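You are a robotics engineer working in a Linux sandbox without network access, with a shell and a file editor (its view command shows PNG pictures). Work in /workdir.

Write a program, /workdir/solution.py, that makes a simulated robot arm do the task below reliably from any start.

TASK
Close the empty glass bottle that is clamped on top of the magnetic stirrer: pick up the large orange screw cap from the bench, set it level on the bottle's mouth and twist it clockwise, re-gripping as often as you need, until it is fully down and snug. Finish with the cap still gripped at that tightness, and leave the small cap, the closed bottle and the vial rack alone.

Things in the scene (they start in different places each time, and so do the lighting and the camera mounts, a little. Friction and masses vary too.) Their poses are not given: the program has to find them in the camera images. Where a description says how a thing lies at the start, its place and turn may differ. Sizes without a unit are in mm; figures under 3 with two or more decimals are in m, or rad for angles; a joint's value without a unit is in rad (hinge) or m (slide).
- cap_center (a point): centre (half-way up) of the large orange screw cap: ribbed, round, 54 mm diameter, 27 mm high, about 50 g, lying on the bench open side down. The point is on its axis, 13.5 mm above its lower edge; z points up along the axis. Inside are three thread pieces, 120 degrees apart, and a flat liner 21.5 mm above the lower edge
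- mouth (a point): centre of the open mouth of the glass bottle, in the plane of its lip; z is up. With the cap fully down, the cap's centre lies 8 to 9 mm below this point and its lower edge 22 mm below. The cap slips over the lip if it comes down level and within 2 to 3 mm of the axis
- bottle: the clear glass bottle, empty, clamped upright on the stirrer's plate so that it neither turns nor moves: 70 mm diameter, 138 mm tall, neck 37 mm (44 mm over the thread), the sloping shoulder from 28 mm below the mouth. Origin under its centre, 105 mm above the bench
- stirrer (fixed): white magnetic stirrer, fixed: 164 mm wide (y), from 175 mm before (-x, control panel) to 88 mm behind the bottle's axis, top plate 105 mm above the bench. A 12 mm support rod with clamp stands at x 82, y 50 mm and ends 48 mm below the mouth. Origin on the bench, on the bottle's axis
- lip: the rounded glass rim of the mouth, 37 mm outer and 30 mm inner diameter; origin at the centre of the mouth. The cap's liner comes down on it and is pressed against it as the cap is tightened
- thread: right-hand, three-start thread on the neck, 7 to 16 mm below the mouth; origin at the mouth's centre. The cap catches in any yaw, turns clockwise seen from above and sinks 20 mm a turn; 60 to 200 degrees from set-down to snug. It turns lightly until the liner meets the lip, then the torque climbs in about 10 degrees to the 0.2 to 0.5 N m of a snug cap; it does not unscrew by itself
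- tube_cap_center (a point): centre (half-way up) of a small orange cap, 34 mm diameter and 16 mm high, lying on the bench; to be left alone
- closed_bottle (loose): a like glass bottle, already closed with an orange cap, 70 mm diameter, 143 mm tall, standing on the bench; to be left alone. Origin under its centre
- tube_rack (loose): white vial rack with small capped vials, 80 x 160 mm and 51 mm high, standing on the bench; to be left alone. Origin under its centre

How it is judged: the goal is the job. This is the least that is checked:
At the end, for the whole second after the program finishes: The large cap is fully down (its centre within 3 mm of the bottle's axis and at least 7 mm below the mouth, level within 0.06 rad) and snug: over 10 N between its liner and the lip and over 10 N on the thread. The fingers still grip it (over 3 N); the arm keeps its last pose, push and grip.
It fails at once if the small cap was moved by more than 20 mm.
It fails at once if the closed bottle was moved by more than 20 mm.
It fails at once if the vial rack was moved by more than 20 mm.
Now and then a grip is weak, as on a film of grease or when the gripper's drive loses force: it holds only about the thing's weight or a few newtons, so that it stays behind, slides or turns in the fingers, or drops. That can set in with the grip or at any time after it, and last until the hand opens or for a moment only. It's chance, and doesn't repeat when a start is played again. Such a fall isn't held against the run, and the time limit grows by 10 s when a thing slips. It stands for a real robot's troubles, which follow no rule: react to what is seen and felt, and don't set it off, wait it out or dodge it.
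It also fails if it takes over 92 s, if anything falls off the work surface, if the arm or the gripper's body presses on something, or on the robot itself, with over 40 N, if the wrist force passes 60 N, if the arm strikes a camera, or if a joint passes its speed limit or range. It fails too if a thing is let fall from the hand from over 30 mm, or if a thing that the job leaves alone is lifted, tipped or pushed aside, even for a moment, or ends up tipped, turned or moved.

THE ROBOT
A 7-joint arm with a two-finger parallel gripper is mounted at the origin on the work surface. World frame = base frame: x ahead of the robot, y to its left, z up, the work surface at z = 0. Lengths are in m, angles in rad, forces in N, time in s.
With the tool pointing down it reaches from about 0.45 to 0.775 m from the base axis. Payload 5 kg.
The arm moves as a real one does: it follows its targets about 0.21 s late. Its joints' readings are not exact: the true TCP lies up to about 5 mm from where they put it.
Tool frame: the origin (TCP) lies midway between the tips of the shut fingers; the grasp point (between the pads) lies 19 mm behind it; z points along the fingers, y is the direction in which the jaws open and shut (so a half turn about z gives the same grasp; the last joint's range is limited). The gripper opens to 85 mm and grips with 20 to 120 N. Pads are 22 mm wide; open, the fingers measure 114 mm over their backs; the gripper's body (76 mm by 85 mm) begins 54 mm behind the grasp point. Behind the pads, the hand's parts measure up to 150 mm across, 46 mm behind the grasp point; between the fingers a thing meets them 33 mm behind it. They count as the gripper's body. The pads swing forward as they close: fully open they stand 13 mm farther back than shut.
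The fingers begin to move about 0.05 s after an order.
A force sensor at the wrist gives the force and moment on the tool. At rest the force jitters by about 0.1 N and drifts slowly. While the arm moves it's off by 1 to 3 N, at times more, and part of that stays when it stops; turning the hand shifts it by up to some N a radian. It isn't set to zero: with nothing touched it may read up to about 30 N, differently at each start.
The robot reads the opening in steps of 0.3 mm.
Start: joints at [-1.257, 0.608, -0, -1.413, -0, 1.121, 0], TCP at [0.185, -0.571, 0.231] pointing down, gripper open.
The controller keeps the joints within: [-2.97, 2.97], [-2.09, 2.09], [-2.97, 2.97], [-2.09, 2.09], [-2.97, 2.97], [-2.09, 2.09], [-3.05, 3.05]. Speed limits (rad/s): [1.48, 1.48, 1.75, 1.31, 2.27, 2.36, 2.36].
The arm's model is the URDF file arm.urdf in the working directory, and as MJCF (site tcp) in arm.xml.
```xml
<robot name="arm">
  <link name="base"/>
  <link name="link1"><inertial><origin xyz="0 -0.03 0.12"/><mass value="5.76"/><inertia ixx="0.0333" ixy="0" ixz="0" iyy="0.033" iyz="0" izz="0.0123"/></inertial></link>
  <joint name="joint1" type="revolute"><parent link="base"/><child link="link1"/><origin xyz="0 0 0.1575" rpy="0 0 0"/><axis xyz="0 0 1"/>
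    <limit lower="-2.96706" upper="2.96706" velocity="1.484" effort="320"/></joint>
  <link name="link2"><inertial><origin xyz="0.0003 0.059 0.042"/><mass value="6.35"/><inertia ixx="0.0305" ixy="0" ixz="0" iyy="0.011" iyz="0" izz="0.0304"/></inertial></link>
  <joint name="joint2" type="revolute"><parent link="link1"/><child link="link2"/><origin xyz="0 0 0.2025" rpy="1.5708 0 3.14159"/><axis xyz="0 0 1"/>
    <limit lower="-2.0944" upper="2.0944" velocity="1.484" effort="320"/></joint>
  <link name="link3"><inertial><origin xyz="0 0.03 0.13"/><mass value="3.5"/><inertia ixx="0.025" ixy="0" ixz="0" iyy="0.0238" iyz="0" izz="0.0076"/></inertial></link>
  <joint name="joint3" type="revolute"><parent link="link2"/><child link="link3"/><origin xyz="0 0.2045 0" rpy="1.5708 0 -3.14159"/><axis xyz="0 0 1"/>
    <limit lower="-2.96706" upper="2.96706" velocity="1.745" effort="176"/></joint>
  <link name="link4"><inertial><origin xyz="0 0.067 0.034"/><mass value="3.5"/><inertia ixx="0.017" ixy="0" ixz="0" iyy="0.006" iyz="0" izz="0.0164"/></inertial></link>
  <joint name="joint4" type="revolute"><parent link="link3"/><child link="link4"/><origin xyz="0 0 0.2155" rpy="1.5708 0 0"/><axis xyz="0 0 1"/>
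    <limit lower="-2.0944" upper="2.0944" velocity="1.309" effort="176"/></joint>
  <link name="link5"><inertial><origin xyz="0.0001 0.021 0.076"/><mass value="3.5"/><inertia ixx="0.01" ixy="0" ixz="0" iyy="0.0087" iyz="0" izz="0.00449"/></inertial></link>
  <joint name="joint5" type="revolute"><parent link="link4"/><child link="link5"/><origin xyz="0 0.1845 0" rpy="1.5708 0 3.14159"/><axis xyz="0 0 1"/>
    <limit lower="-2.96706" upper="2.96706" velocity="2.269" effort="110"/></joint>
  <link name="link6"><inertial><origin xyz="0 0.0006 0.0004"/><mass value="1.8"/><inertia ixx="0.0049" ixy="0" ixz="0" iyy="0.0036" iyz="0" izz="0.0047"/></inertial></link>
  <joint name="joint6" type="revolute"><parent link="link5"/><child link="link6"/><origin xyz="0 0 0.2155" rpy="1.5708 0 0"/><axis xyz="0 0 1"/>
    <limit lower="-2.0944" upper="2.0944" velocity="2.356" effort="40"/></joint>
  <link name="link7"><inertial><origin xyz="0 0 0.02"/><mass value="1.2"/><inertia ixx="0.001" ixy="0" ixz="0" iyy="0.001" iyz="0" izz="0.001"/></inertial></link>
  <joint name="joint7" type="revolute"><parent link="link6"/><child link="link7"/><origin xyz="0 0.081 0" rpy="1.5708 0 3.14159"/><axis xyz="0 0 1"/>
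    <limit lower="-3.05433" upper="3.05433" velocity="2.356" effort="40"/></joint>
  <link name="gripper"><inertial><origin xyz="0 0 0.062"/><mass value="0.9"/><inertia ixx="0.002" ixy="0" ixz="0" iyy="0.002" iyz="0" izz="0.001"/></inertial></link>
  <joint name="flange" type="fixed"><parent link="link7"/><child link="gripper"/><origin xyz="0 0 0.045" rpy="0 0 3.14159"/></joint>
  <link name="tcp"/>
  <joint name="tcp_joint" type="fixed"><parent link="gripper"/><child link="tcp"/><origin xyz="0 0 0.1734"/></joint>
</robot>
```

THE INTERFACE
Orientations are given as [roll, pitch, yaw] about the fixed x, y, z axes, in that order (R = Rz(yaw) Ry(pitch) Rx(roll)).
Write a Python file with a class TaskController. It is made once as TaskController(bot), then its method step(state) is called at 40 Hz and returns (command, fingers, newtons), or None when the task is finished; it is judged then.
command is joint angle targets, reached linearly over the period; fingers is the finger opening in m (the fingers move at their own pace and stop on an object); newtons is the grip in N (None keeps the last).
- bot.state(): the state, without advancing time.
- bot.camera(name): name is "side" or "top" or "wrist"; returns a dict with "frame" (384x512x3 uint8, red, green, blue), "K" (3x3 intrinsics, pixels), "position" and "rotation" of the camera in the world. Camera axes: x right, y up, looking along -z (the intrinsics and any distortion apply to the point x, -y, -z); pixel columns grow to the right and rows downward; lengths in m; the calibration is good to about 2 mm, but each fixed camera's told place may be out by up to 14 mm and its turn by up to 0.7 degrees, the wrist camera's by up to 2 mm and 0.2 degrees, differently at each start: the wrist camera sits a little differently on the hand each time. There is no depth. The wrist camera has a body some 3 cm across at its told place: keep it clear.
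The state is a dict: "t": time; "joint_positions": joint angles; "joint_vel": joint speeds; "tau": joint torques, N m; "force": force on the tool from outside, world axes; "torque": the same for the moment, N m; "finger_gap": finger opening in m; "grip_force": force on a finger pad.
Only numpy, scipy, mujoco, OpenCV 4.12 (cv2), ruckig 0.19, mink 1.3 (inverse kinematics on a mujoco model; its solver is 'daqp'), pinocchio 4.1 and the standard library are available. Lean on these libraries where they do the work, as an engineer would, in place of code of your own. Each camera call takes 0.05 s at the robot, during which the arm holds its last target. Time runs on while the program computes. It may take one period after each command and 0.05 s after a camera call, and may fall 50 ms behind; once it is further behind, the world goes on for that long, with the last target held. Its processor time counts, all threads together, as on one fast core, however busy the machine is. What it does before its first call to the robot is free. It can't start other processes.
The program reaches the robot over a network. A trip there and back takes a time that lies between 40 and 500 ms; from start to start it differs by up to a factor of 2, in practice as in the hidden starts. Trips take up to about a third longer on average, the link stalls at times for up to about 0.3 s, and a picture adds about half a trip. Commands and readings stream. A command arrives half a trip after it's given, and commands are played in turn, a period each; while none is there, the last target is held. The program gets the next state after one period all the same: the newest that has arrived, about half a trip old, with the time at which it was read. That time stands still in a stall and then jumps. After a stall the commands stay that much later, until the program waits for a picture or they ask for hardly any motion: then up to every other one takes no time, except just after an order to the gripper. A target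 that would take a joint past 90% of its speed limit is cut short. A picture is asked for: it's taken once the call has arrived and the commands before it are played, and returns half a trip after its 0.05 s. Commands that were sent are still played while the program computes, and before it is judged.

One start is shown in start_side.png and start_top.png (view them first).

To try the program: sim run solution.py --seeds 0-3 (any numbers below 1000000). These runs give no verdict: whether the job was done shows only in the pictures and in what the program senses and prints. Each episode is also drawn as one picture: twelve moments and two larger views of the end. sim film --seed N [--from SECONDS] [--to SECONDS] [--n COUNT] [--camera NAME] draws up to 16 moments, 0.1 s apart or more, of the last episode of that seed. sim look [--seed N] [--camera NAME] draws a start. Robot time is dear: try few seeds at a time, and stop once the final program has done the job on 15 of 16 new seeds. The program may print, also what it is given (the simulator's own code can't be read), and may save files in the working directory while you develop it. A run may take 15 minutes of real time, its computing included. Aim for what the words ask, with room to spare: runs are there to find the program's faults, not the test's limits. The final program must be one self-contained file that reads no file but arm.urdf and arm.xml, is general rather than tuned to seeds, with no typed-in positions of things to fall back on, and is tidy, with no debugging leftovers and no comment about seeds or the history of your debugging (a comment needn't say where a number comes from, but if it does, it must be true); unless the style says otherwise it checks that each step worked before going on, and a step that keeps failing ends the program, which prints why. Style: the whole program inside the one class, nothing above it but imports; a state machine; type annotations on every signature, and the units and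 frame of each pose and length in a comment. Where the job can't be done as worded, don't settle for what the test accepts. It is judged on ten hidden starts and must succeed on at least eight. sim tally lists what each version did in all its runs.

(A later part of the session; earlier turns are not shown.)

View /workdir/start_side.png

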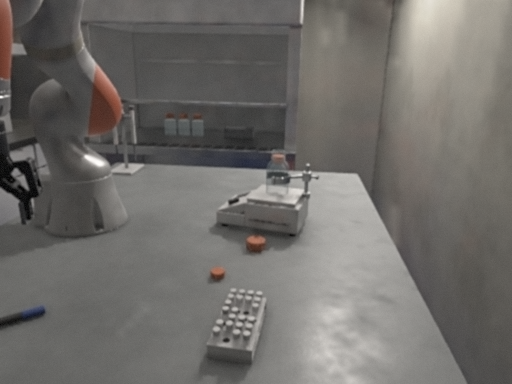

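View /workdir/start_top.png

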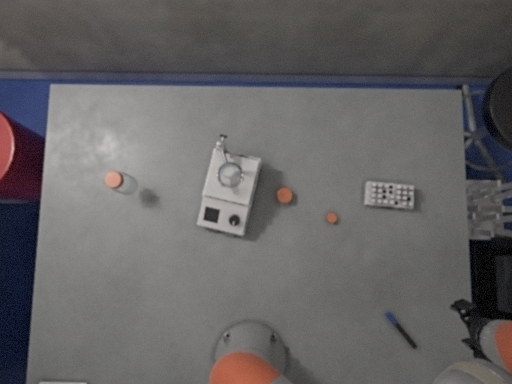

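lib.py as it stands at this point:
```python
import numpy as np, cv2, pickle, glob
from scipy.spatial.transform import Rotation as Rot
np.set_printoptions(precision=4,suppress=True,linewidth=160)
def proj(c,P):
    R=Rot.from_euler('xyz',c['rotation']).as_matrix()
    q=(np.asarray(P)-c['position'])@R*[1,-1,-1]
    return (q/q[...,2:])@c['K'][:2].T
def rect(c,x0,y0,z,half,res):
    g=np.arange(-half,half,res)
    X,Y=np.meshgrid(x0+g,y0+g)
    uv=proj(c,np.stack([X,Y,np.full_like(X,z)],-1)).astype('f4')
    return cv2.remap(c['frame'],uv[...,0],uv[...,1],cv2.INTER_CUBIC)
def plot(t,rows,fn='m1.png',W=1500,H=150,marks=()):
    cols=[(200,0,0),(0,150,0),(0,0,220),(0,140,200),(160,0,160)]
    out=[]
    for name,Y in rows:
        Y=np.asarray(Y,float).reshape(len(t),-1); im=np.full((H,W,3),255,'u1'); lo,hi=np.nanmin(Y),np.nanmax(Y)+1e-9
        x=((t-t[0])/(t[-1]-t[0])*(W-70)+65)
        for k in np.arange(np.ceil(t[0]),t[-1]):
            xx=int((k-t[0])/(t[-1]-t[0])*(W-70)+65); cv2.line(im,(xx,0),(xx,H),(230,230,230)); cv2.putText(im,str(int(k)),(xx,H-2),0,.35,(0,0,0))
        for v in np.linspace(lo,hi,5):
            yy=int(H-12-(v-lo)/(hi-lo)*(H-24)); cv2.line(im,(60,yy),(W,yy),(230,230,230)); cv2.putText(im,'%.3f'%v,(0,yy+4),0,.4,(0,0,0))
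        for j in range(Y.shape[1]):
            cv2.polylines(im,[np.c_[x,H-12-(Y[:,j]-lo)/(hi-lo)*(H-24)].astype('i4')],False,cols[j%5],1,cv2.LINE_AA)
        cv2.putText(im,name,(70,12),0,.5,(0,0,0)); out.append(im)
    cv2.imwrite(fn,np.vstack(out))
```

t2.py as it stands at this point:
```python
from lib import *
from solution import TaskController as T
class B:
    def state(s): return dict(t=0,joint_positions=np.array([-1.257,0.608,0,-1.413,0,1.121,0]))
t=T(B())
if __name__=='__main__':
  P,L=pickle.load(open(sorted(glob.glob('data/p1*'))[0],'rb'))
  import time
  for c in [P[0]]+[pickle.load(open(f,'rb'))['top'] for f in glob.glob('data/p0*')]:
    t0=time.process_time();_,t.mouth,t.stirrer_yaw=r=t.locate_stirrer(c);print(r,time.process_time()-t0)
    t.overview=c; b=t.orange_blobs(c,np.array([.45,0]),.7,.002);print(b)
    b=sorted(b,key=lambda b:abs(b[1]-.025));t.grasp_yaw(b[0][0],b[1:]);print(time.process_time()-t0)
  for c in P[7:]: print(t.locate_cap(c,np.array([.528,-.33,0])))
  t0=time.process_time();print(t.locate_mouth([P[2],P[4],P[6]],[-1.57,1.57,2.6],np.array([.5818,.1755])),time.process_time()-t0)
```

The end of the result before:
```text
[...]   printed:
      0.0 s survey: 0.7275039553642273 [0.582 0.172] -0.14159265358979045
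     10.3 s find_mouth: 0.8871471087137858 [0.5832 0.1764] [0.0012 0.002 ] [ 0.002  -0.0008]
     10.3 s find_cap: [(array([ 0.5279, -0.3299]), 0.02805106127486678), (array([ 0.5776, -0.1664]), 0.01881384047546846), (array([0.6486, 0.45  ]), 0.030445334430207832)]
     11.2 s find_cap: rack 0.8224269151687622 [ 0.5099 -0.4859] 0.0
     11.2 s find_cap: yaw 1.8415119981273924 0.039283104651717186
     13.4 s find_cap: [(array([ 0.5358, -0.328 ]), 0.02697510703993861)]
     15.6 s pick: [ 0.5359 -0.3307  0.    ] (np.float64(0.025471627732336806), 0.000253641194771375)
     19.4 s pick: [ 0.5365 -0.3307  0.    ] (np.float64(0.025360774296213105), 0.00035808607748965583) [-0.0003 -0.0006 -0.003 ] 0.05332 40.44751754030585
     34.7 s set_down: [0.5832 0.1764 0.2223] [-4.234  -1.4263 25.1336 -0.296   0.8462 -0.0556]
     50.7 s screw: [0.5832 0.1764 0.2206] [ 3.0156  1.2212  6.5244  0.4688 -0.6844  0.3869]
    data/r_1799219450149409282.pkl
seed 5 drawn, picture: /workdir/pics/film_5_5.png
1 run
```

```bash
cd /workdir; cat > show.py <<'E'
from lib import *
import sys
f=sorted(glob.glob('data/r_*'))[int(sys.argv[1])]
P,L=pickle.load(open(f,'rb'))
t0=float(sys.argv[2]) if len(sys.argv)>2 else [l['t'] for l in L if l['state']=='set_down'][0]
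L=[l for l in L if l['t']>=t0]
G=lambda k:np.array([l[k] for l in L]); t=G('t'); w=G('w'); cap=G('cap'); 
plot(t,[('yaw deg',np.degrees(np.c_[G('pose')[:,3],G('sensed')[:,3]])),('cap z',1e3*np.c_[cap[:,2],cap[:,2]+G('sensed')[:,2]-G('pose')[:,2]]),('cap xy',1e3*(cap[:,:2]-cap[0,:2])),('Fz',w[:,2]),('Fxy',w[:,:2]),('Txy',w[:,3:5]),('Tz,tau7',np.c_[w[:,5],np.clip(G('tau')[:,6],-.2,.8)]),('grip',G('grip_force')),('gap',1e3*G('finger_gap'))],H=135)
im=[]
for c in P:
    a=c['frame'][...,::-1].copy(); cv2.putText(a,f"{c['tag']} {c['t']:.1f}",(5,20),0,.6,(0,255,255)); im.append(a)
im=im[-16:]
while len(im)%4: im.append(im[0]*0)
cv2.imwrite('m2.png',np.vstack([np.hstack(im[i:i+4]) for i in range(0,len(im),4)]))
E
python show.py -1
```

View /workdir/m1.png

View /workdir/m2.png

View /workdir/pics/film_5_5.png

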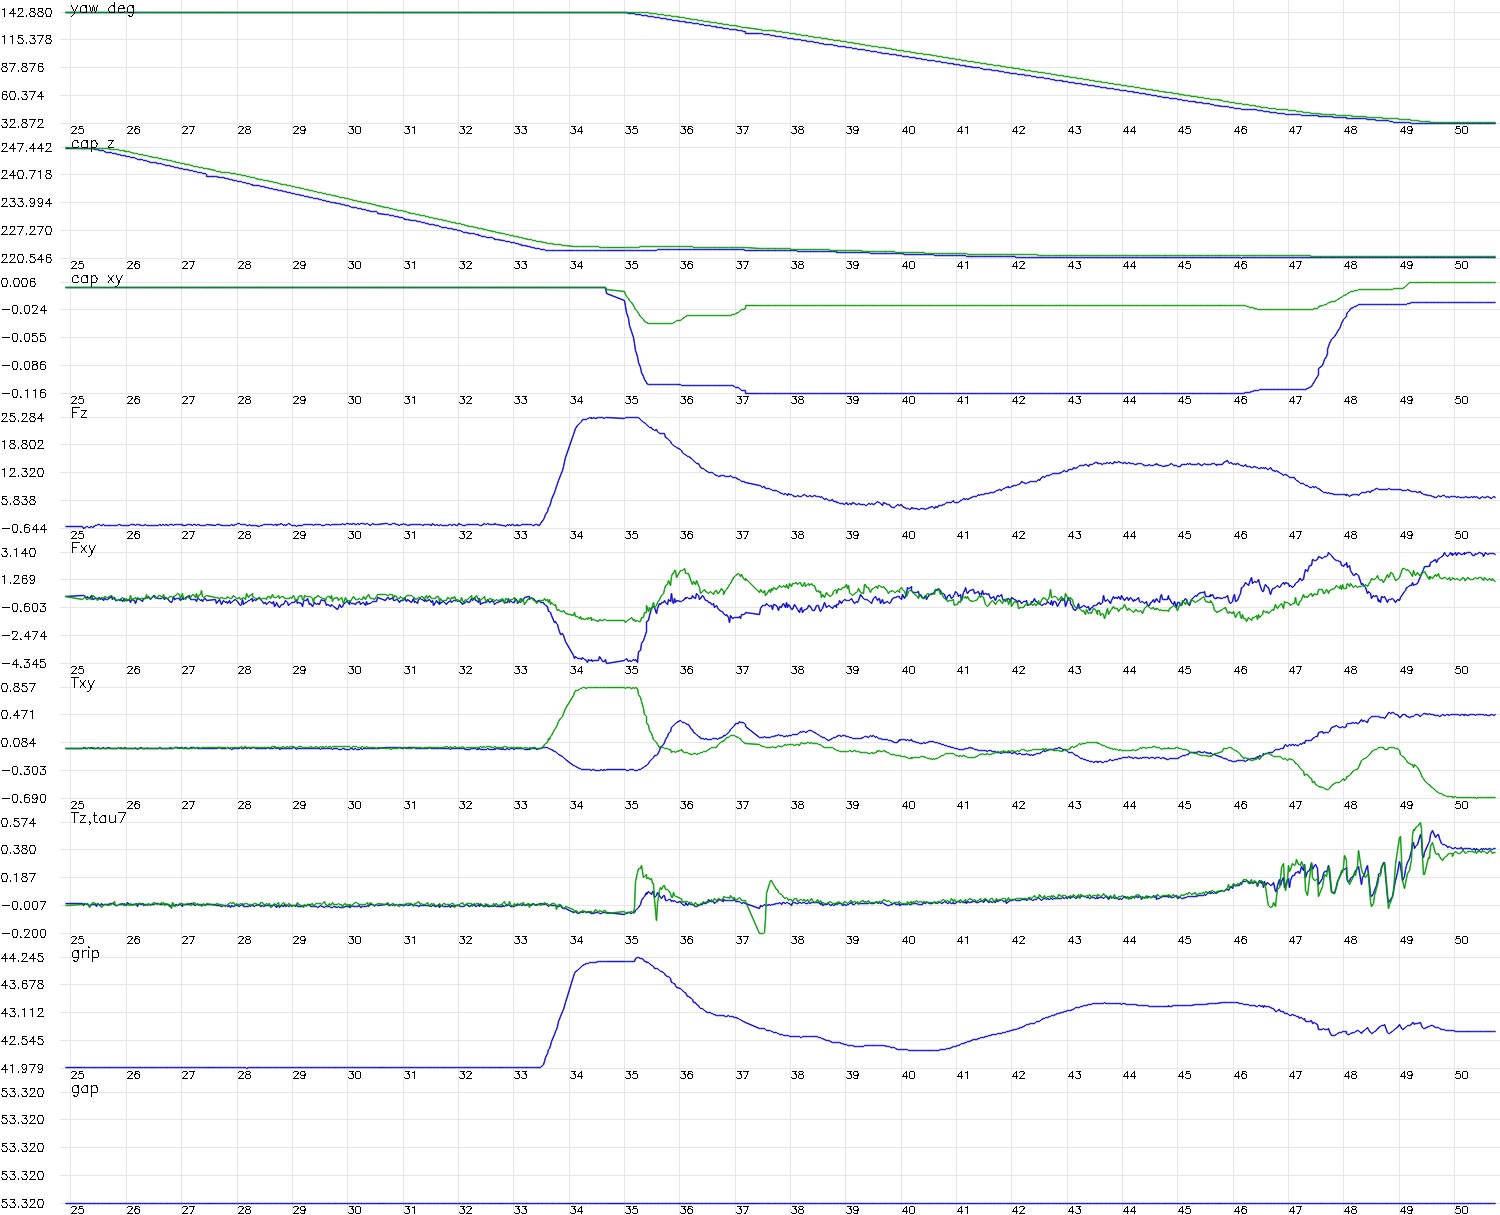

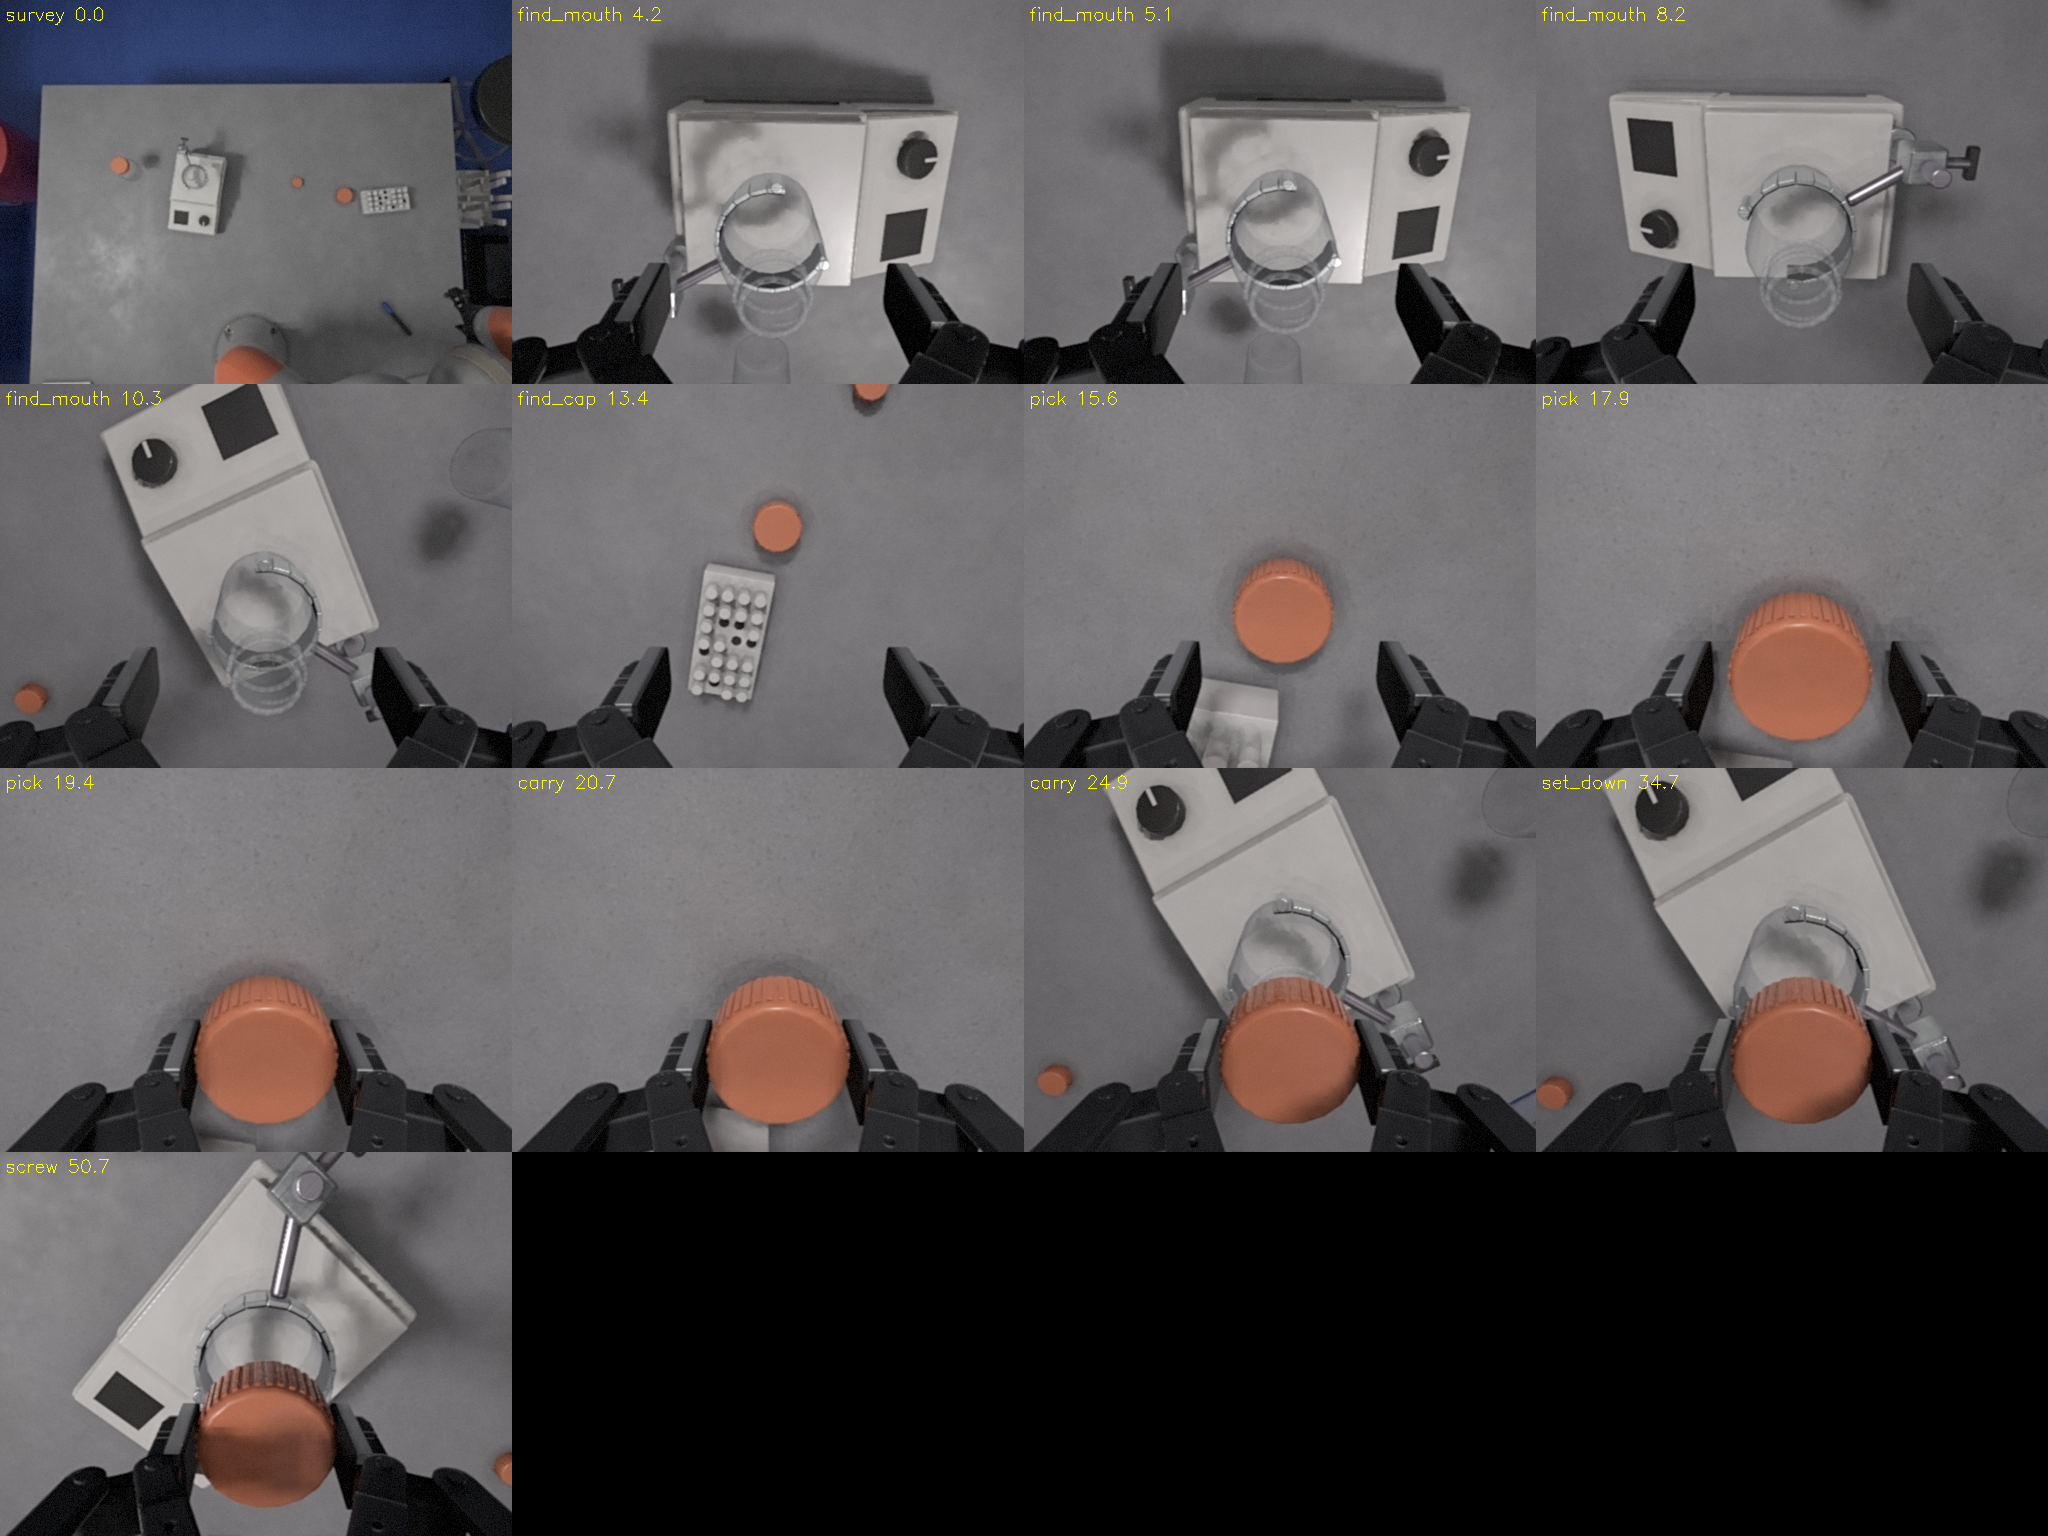

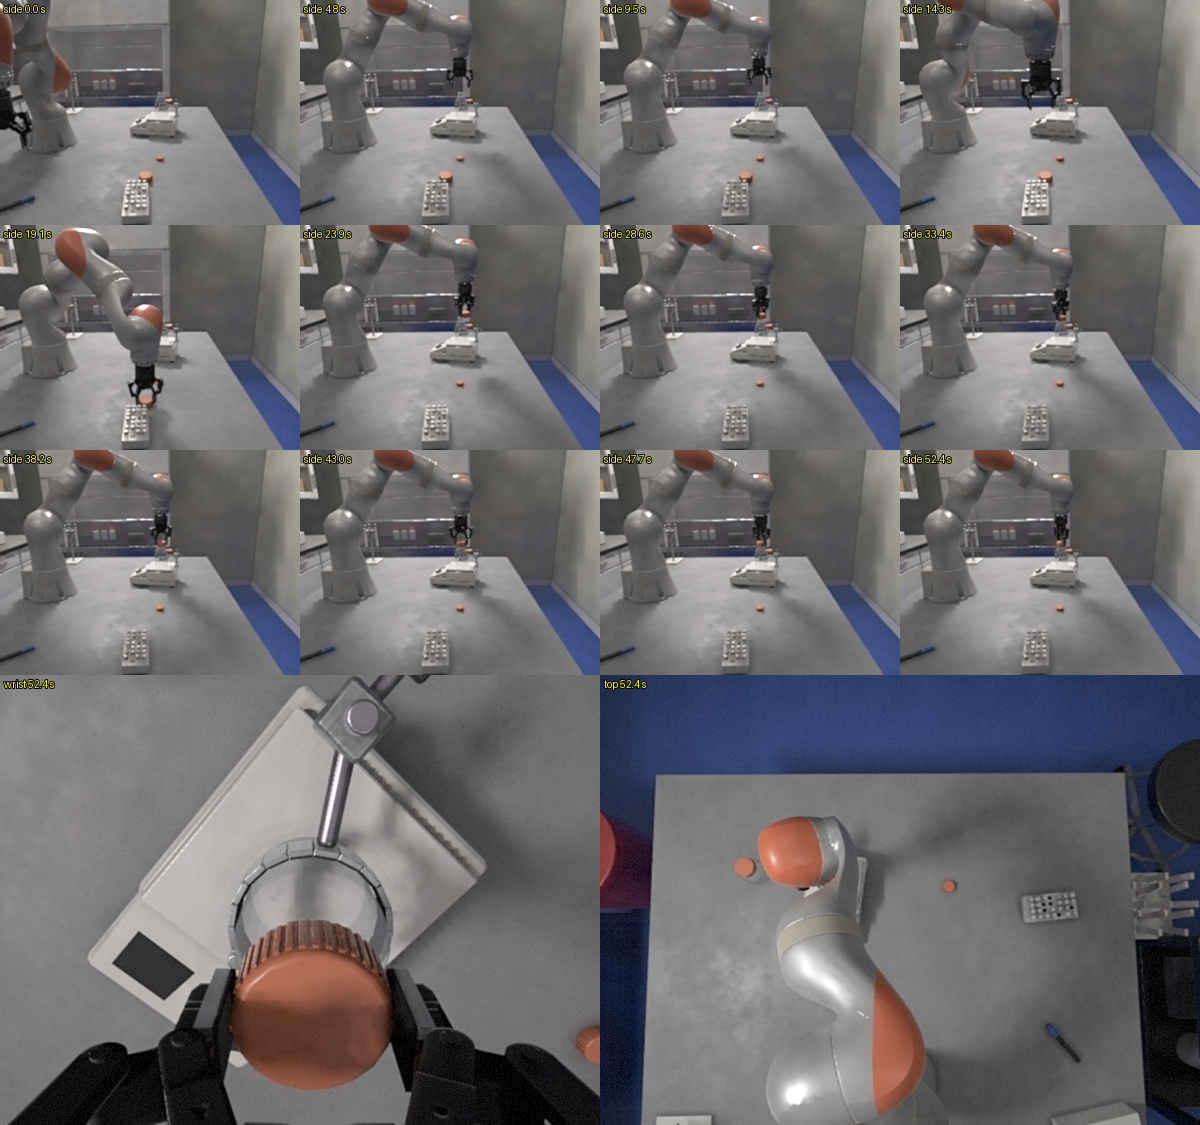

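```bash
cd /workdir; python show.py -1 44.5; python - <<'E'
from t2 import *
P,L=pickle.load(open(sorted(glob.glob('data/r_*'))[-1],'rb'))
o=[]
for c in P[6:]:
    t.pose=c['pose']; z=max(c['pose'][2]-.003,0) if c['tag']!='pick' else 0
    s,m=t.locate_cap(c,np.r_[c['pose'][:2],z]); print(c['tag'],t.to_hand(s),m)
    o.append(np.clip(t.orangeness(c['frame'])[150:384,160:370]*600,0,255))
o2=[c['frame'][150:384,160:370,::-1] for c in P[6:]]
cv2.imwrite('m2.png',cv2.resize(np.vstack([np.hstack(o2),np.dstack([np.hstack(o)]*3)]).astype('u1'),None,fx=1.35,fy=1.35))
E
```

View /workdir/m1.png

View /workdir/m2.png

```text
pick [-0.0026  0.0007 -0.065 ] (np.float64(0.025471627732336403), 0.0002536411947702717)
pick [ 0.0019 -0.0005 -0.003 ] (np.float64(0.025382456821581488), 0.00031258316186812476)
pick [ 0.0017 -0.0014 -0.003 ] (np.float64(0.025360774296213105), 0.00035808607748965583)
carry [ 0.0021 -0.0012 -0.003 ] (np.float64(0.02524216018433171), 0.0003495910759106647)
carry [ 0.0018 -0.0011 -0.003 ] (np.float64(0.02495053090655843), 0.0004762100310434121)
set_down [ 0.0008 -0.0015 -0.003 ] (np.float64(0.025034791305411253), 0.0004106082791196144)
screw [ 0.0014 -0.0011 -0.003 ] (np.float64(0.02429898018491712), 0.000895103315868416)
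```

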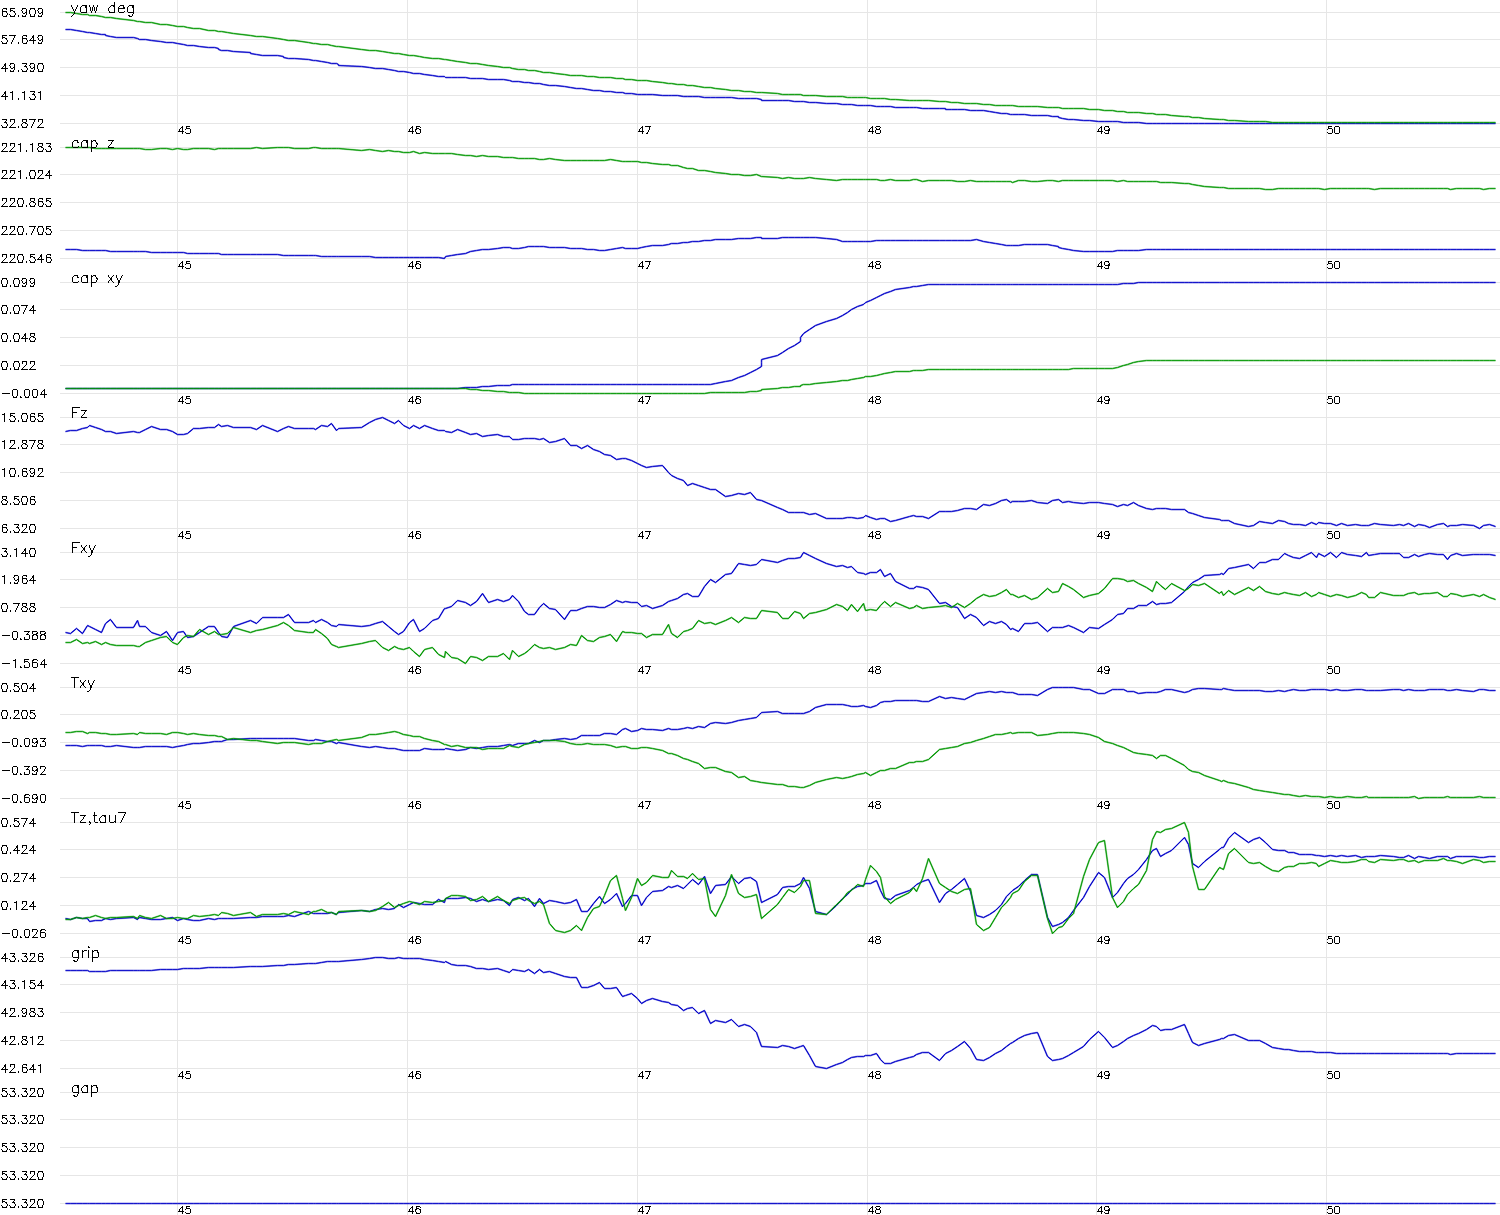

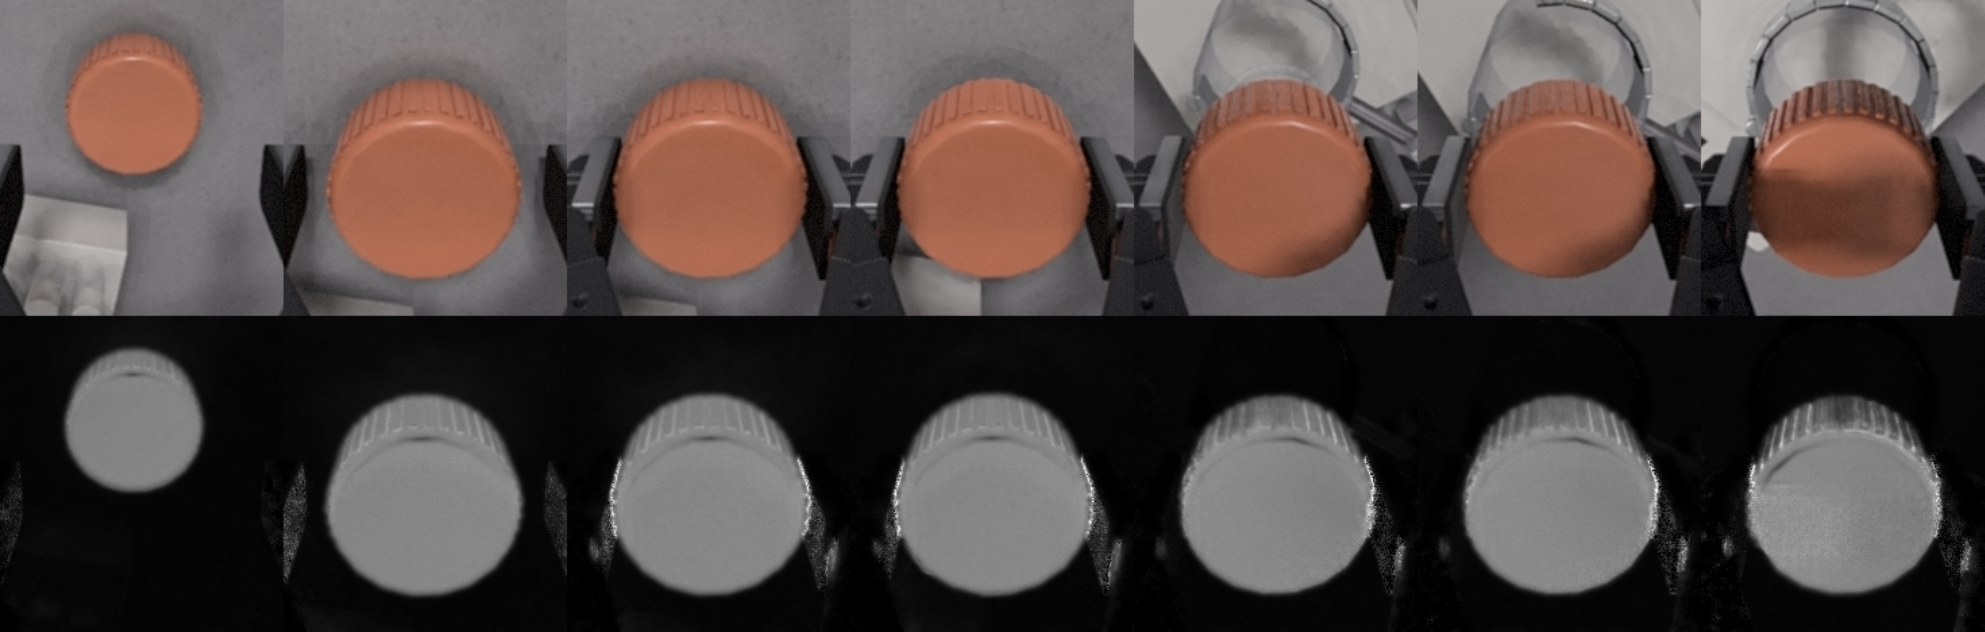

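```bash
cd /workdir; python - <<'E'
from t2 import *
from scipy.optimize import least_squares
P,L=pickle.load(open(sorted(glob.glob('data/r_*'))[-1],'rb'))
for c in P[5:]:
    t.pose=c['pose']; z=max(c['pose'][2]-.003,0) if c['tag'] not in('pick','find_cap') else 0
    axes,eye=t.camera_axes(c),c['position']
    im=cv2.GaussianBlur(c['frame'].astype('f4'),(0,0),1); r,g=im[...,0],im[...,1]
    mask=((r-g)>0.11*(r+g)+12).astype('u1')
    ct=max(cv2.findContours(mask,0,1)[0],key=cv2.contourArea)[:,0]
    rays=np.c_[ct,np.ones(len(ct))]@np.linalg.inv(c['K']).T@axes.T; sl=rays[:,:2]/rays[:,2:]
    def f(p,h=None):
        st=eye[:2]+sl*(z-eye[2])-p[:2]
        ri=np.clip(-(st*sl).sum(1)/(sl**2).sum(1),0,h or p[3]); return np.linalg.norm(st+sl*ri[:,None],axis=1)-p[2]
    a=least_squares(f,np.r_[c['pose'][:2],.027,.025],loss='soft_l1',f_scale=5e-4,x_scale=1e-3)
    b=least_squares(f,np.r_[c['pose'][:2],.027],loss='soft_l1',f_scale=5e-4,x_scale=1e-3,args=(.025,))
    print(c['tag'],1e3*t.to_hand(np.r_[a.x[:2],z])[:2],1e3*a.x[2:],1e3*np.median(abs(a.fun)),'|',1e3*t.to_hand(np.r_[b.x[:2],z])[:2],1e3*b.x[2:],1e3*np.percentile(abs(b.fun),[50,80]))
E
```

```text
find_cap [-4.3149 -8.6265] [26.4558 13.87  ] 0.27960466519392 | [-2.6509 -8.4068] [25.3271] [0.3114 0.6571]
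pick [-4.3251  0.6362] [26.5541 21.7928] 0.16977046645753543 | [-3.2504  0.6539] [25.824] [0.2121 0.4189]
pick [-0.2648 -0.6235] [26.8387 22.6136] 0.2113244514029937 | [ 0.9147 -0.5646] [26.0454] [0.2491 0.5012]
pick [-1.2848 -1.5657] [27.646 20.666] 0.2670454148317354 | [ 0.8375 -1.4713] [26.1357] [0.3364 0.6612]
carry [-0.6543 -1.3858] [27.3756 21.1673] 0.2670741223184253 | [ 1.1935 -1.3174] [26.0324] [0.3136 0.5907]
carry [-1.3389 -1.4216] [26.918  20.6838] 0.36070919385777434 | [ 0.7667 -1.2884] [25.4532] [0.3688 0.9223]
set_down [-2.4756 -1.6986] [27.0698 20.5004] 0.4318928529681784 | [-0.2672 -1.5999] [25.5232] [0.4138 1.2611]
screw [-7.6269 -1.4827] [28.7663 11.4518] 0.4918994677174174 | [-0.2607 -1.0278] [24.481] [0.9444 2.4172]
```

```bash
cd /workdir; python - <<'E'
from t2 import *
from scipy.optimize import least_squares
P,L=pickle.load(open(sorted(glob.glob('data/r_*'))[-1],'rb'))
o=[]
for c in P[5:]:
    t.pose=c['pose']; z=max(c['pose'][2]-.003,0) if c['tag'] not in('pick','find_cap') else 0
    axes,eye=t.camera_axes(c),c['position']
    im=cv2.GaussianBlur(c['frame'].astype('f4'),(0,0),1); r,g=im[...,0],im[...,1]
    mask=((r-g)>0.07*(r+g)+13).astype('u1')
    ct=cv2.convexHull(max(cv2.findContours(mask,0,1)[0],key=cv2.contourArea))
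    m=cv2.fillConvexPoly(mask*0,ct,1); ct=cv2.findContours(m,0,1)[0][0][:,0]
    v=c['frame'][...,::-1].copy(); v[ct[:,1],ct[:,0]]=(0,255,0); o.append(cv2.resize(v[160:370,180:350],None,fx=2.4,fy=2.4))
    rays=np.c_[ct,np.ones(len(ct))]@np.linalg.inv(c['K']).T@axes.T; sl=rays[:,:2]/rays[:,2:]
    def f(p,h=None):
        st=eye[:2]+sl*(z-eye[2])-p[:2]
        ri=np.clip(-(st*sl).sum(1)/(sl**2).sum(1),0,h or p[3]); return np.linalg.norm(st+sl*ri[:,None],axis=1)-p[2]
    a=least_squares(f,np.r_[c['pose'][:2],.027,.025],loss='soft_l1',f_scale=5e-4,x_scale=1e-3)
    b=least_squares(f,np.r_[c['pose'][:2],.027],loss='soft_l1',f_scale=5e-4,x_scale=1e-3,args=(.025,))
    print(c['tag'],1e3*t.to_hand(np.r_[a.x[:2],z])[:2],1e3*a.x[2:],1e3*np.median(abs(a.fun)),'|',1e3*t.to_hand(np.r_[b.x[:2],z])[:2],1e3*b.x[2:],1e3*np.percentile(abs(b.fun),[50,80]))
cv2.imwrite('m2.png',np.hstack([o[i] for i in (2,3,5,7)]))
E
```

View /workdir/m2.png

```text
find_cap [-3.9465 -8.5714] [27.4231 16.3251] 0.2861760754587599 | [-2.6352 -8.3806] [26.5253] [0.3094 0.6106]
pick [-4.2577  0.6292] [27.2338 21.8597] 0.15955753232515385 | [-3.1921  0.6543] [26.5215] [0.2216 0.4172]
pick [-0.1711 -0.61  ] [27.3523 22.7509] 0.2033445002863326 | [ 0.9431 -0.5533] [26.5958] [0.2533 0.485 ]
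pick [-0.9841 -1.5452] [27.9771 21.2069] 0.23315297728749956 | [ 0.8769 -1.4471] [26.6662] [0.3111 0.576 ]
carry [-0.3143 -1.3691] [27.6628 21.7871] 0.2509758113082745 | [ 1.2412 -1.2896] [26.5566] [0.2772 0.5065]
carry [-0.7505 -1.3653] [27.2731 21.4486] 0.3170844752076497 | [ 0.9983 -1.1865] [26.0625] [0.3152 0.6734]
set_down [-1.4367 -1.6434] [27.3224 21.8854] 0.3005882716420258 | [ 0.0902 -1.4937] [26.2477] [0.2928 0.6518]
screw [-1.1675 -1.1953] [27.021  21.1379] 0.3125649475366546 | [ 0.7689 -1.0708] [25.7206] [0.3188 0.9781]
```

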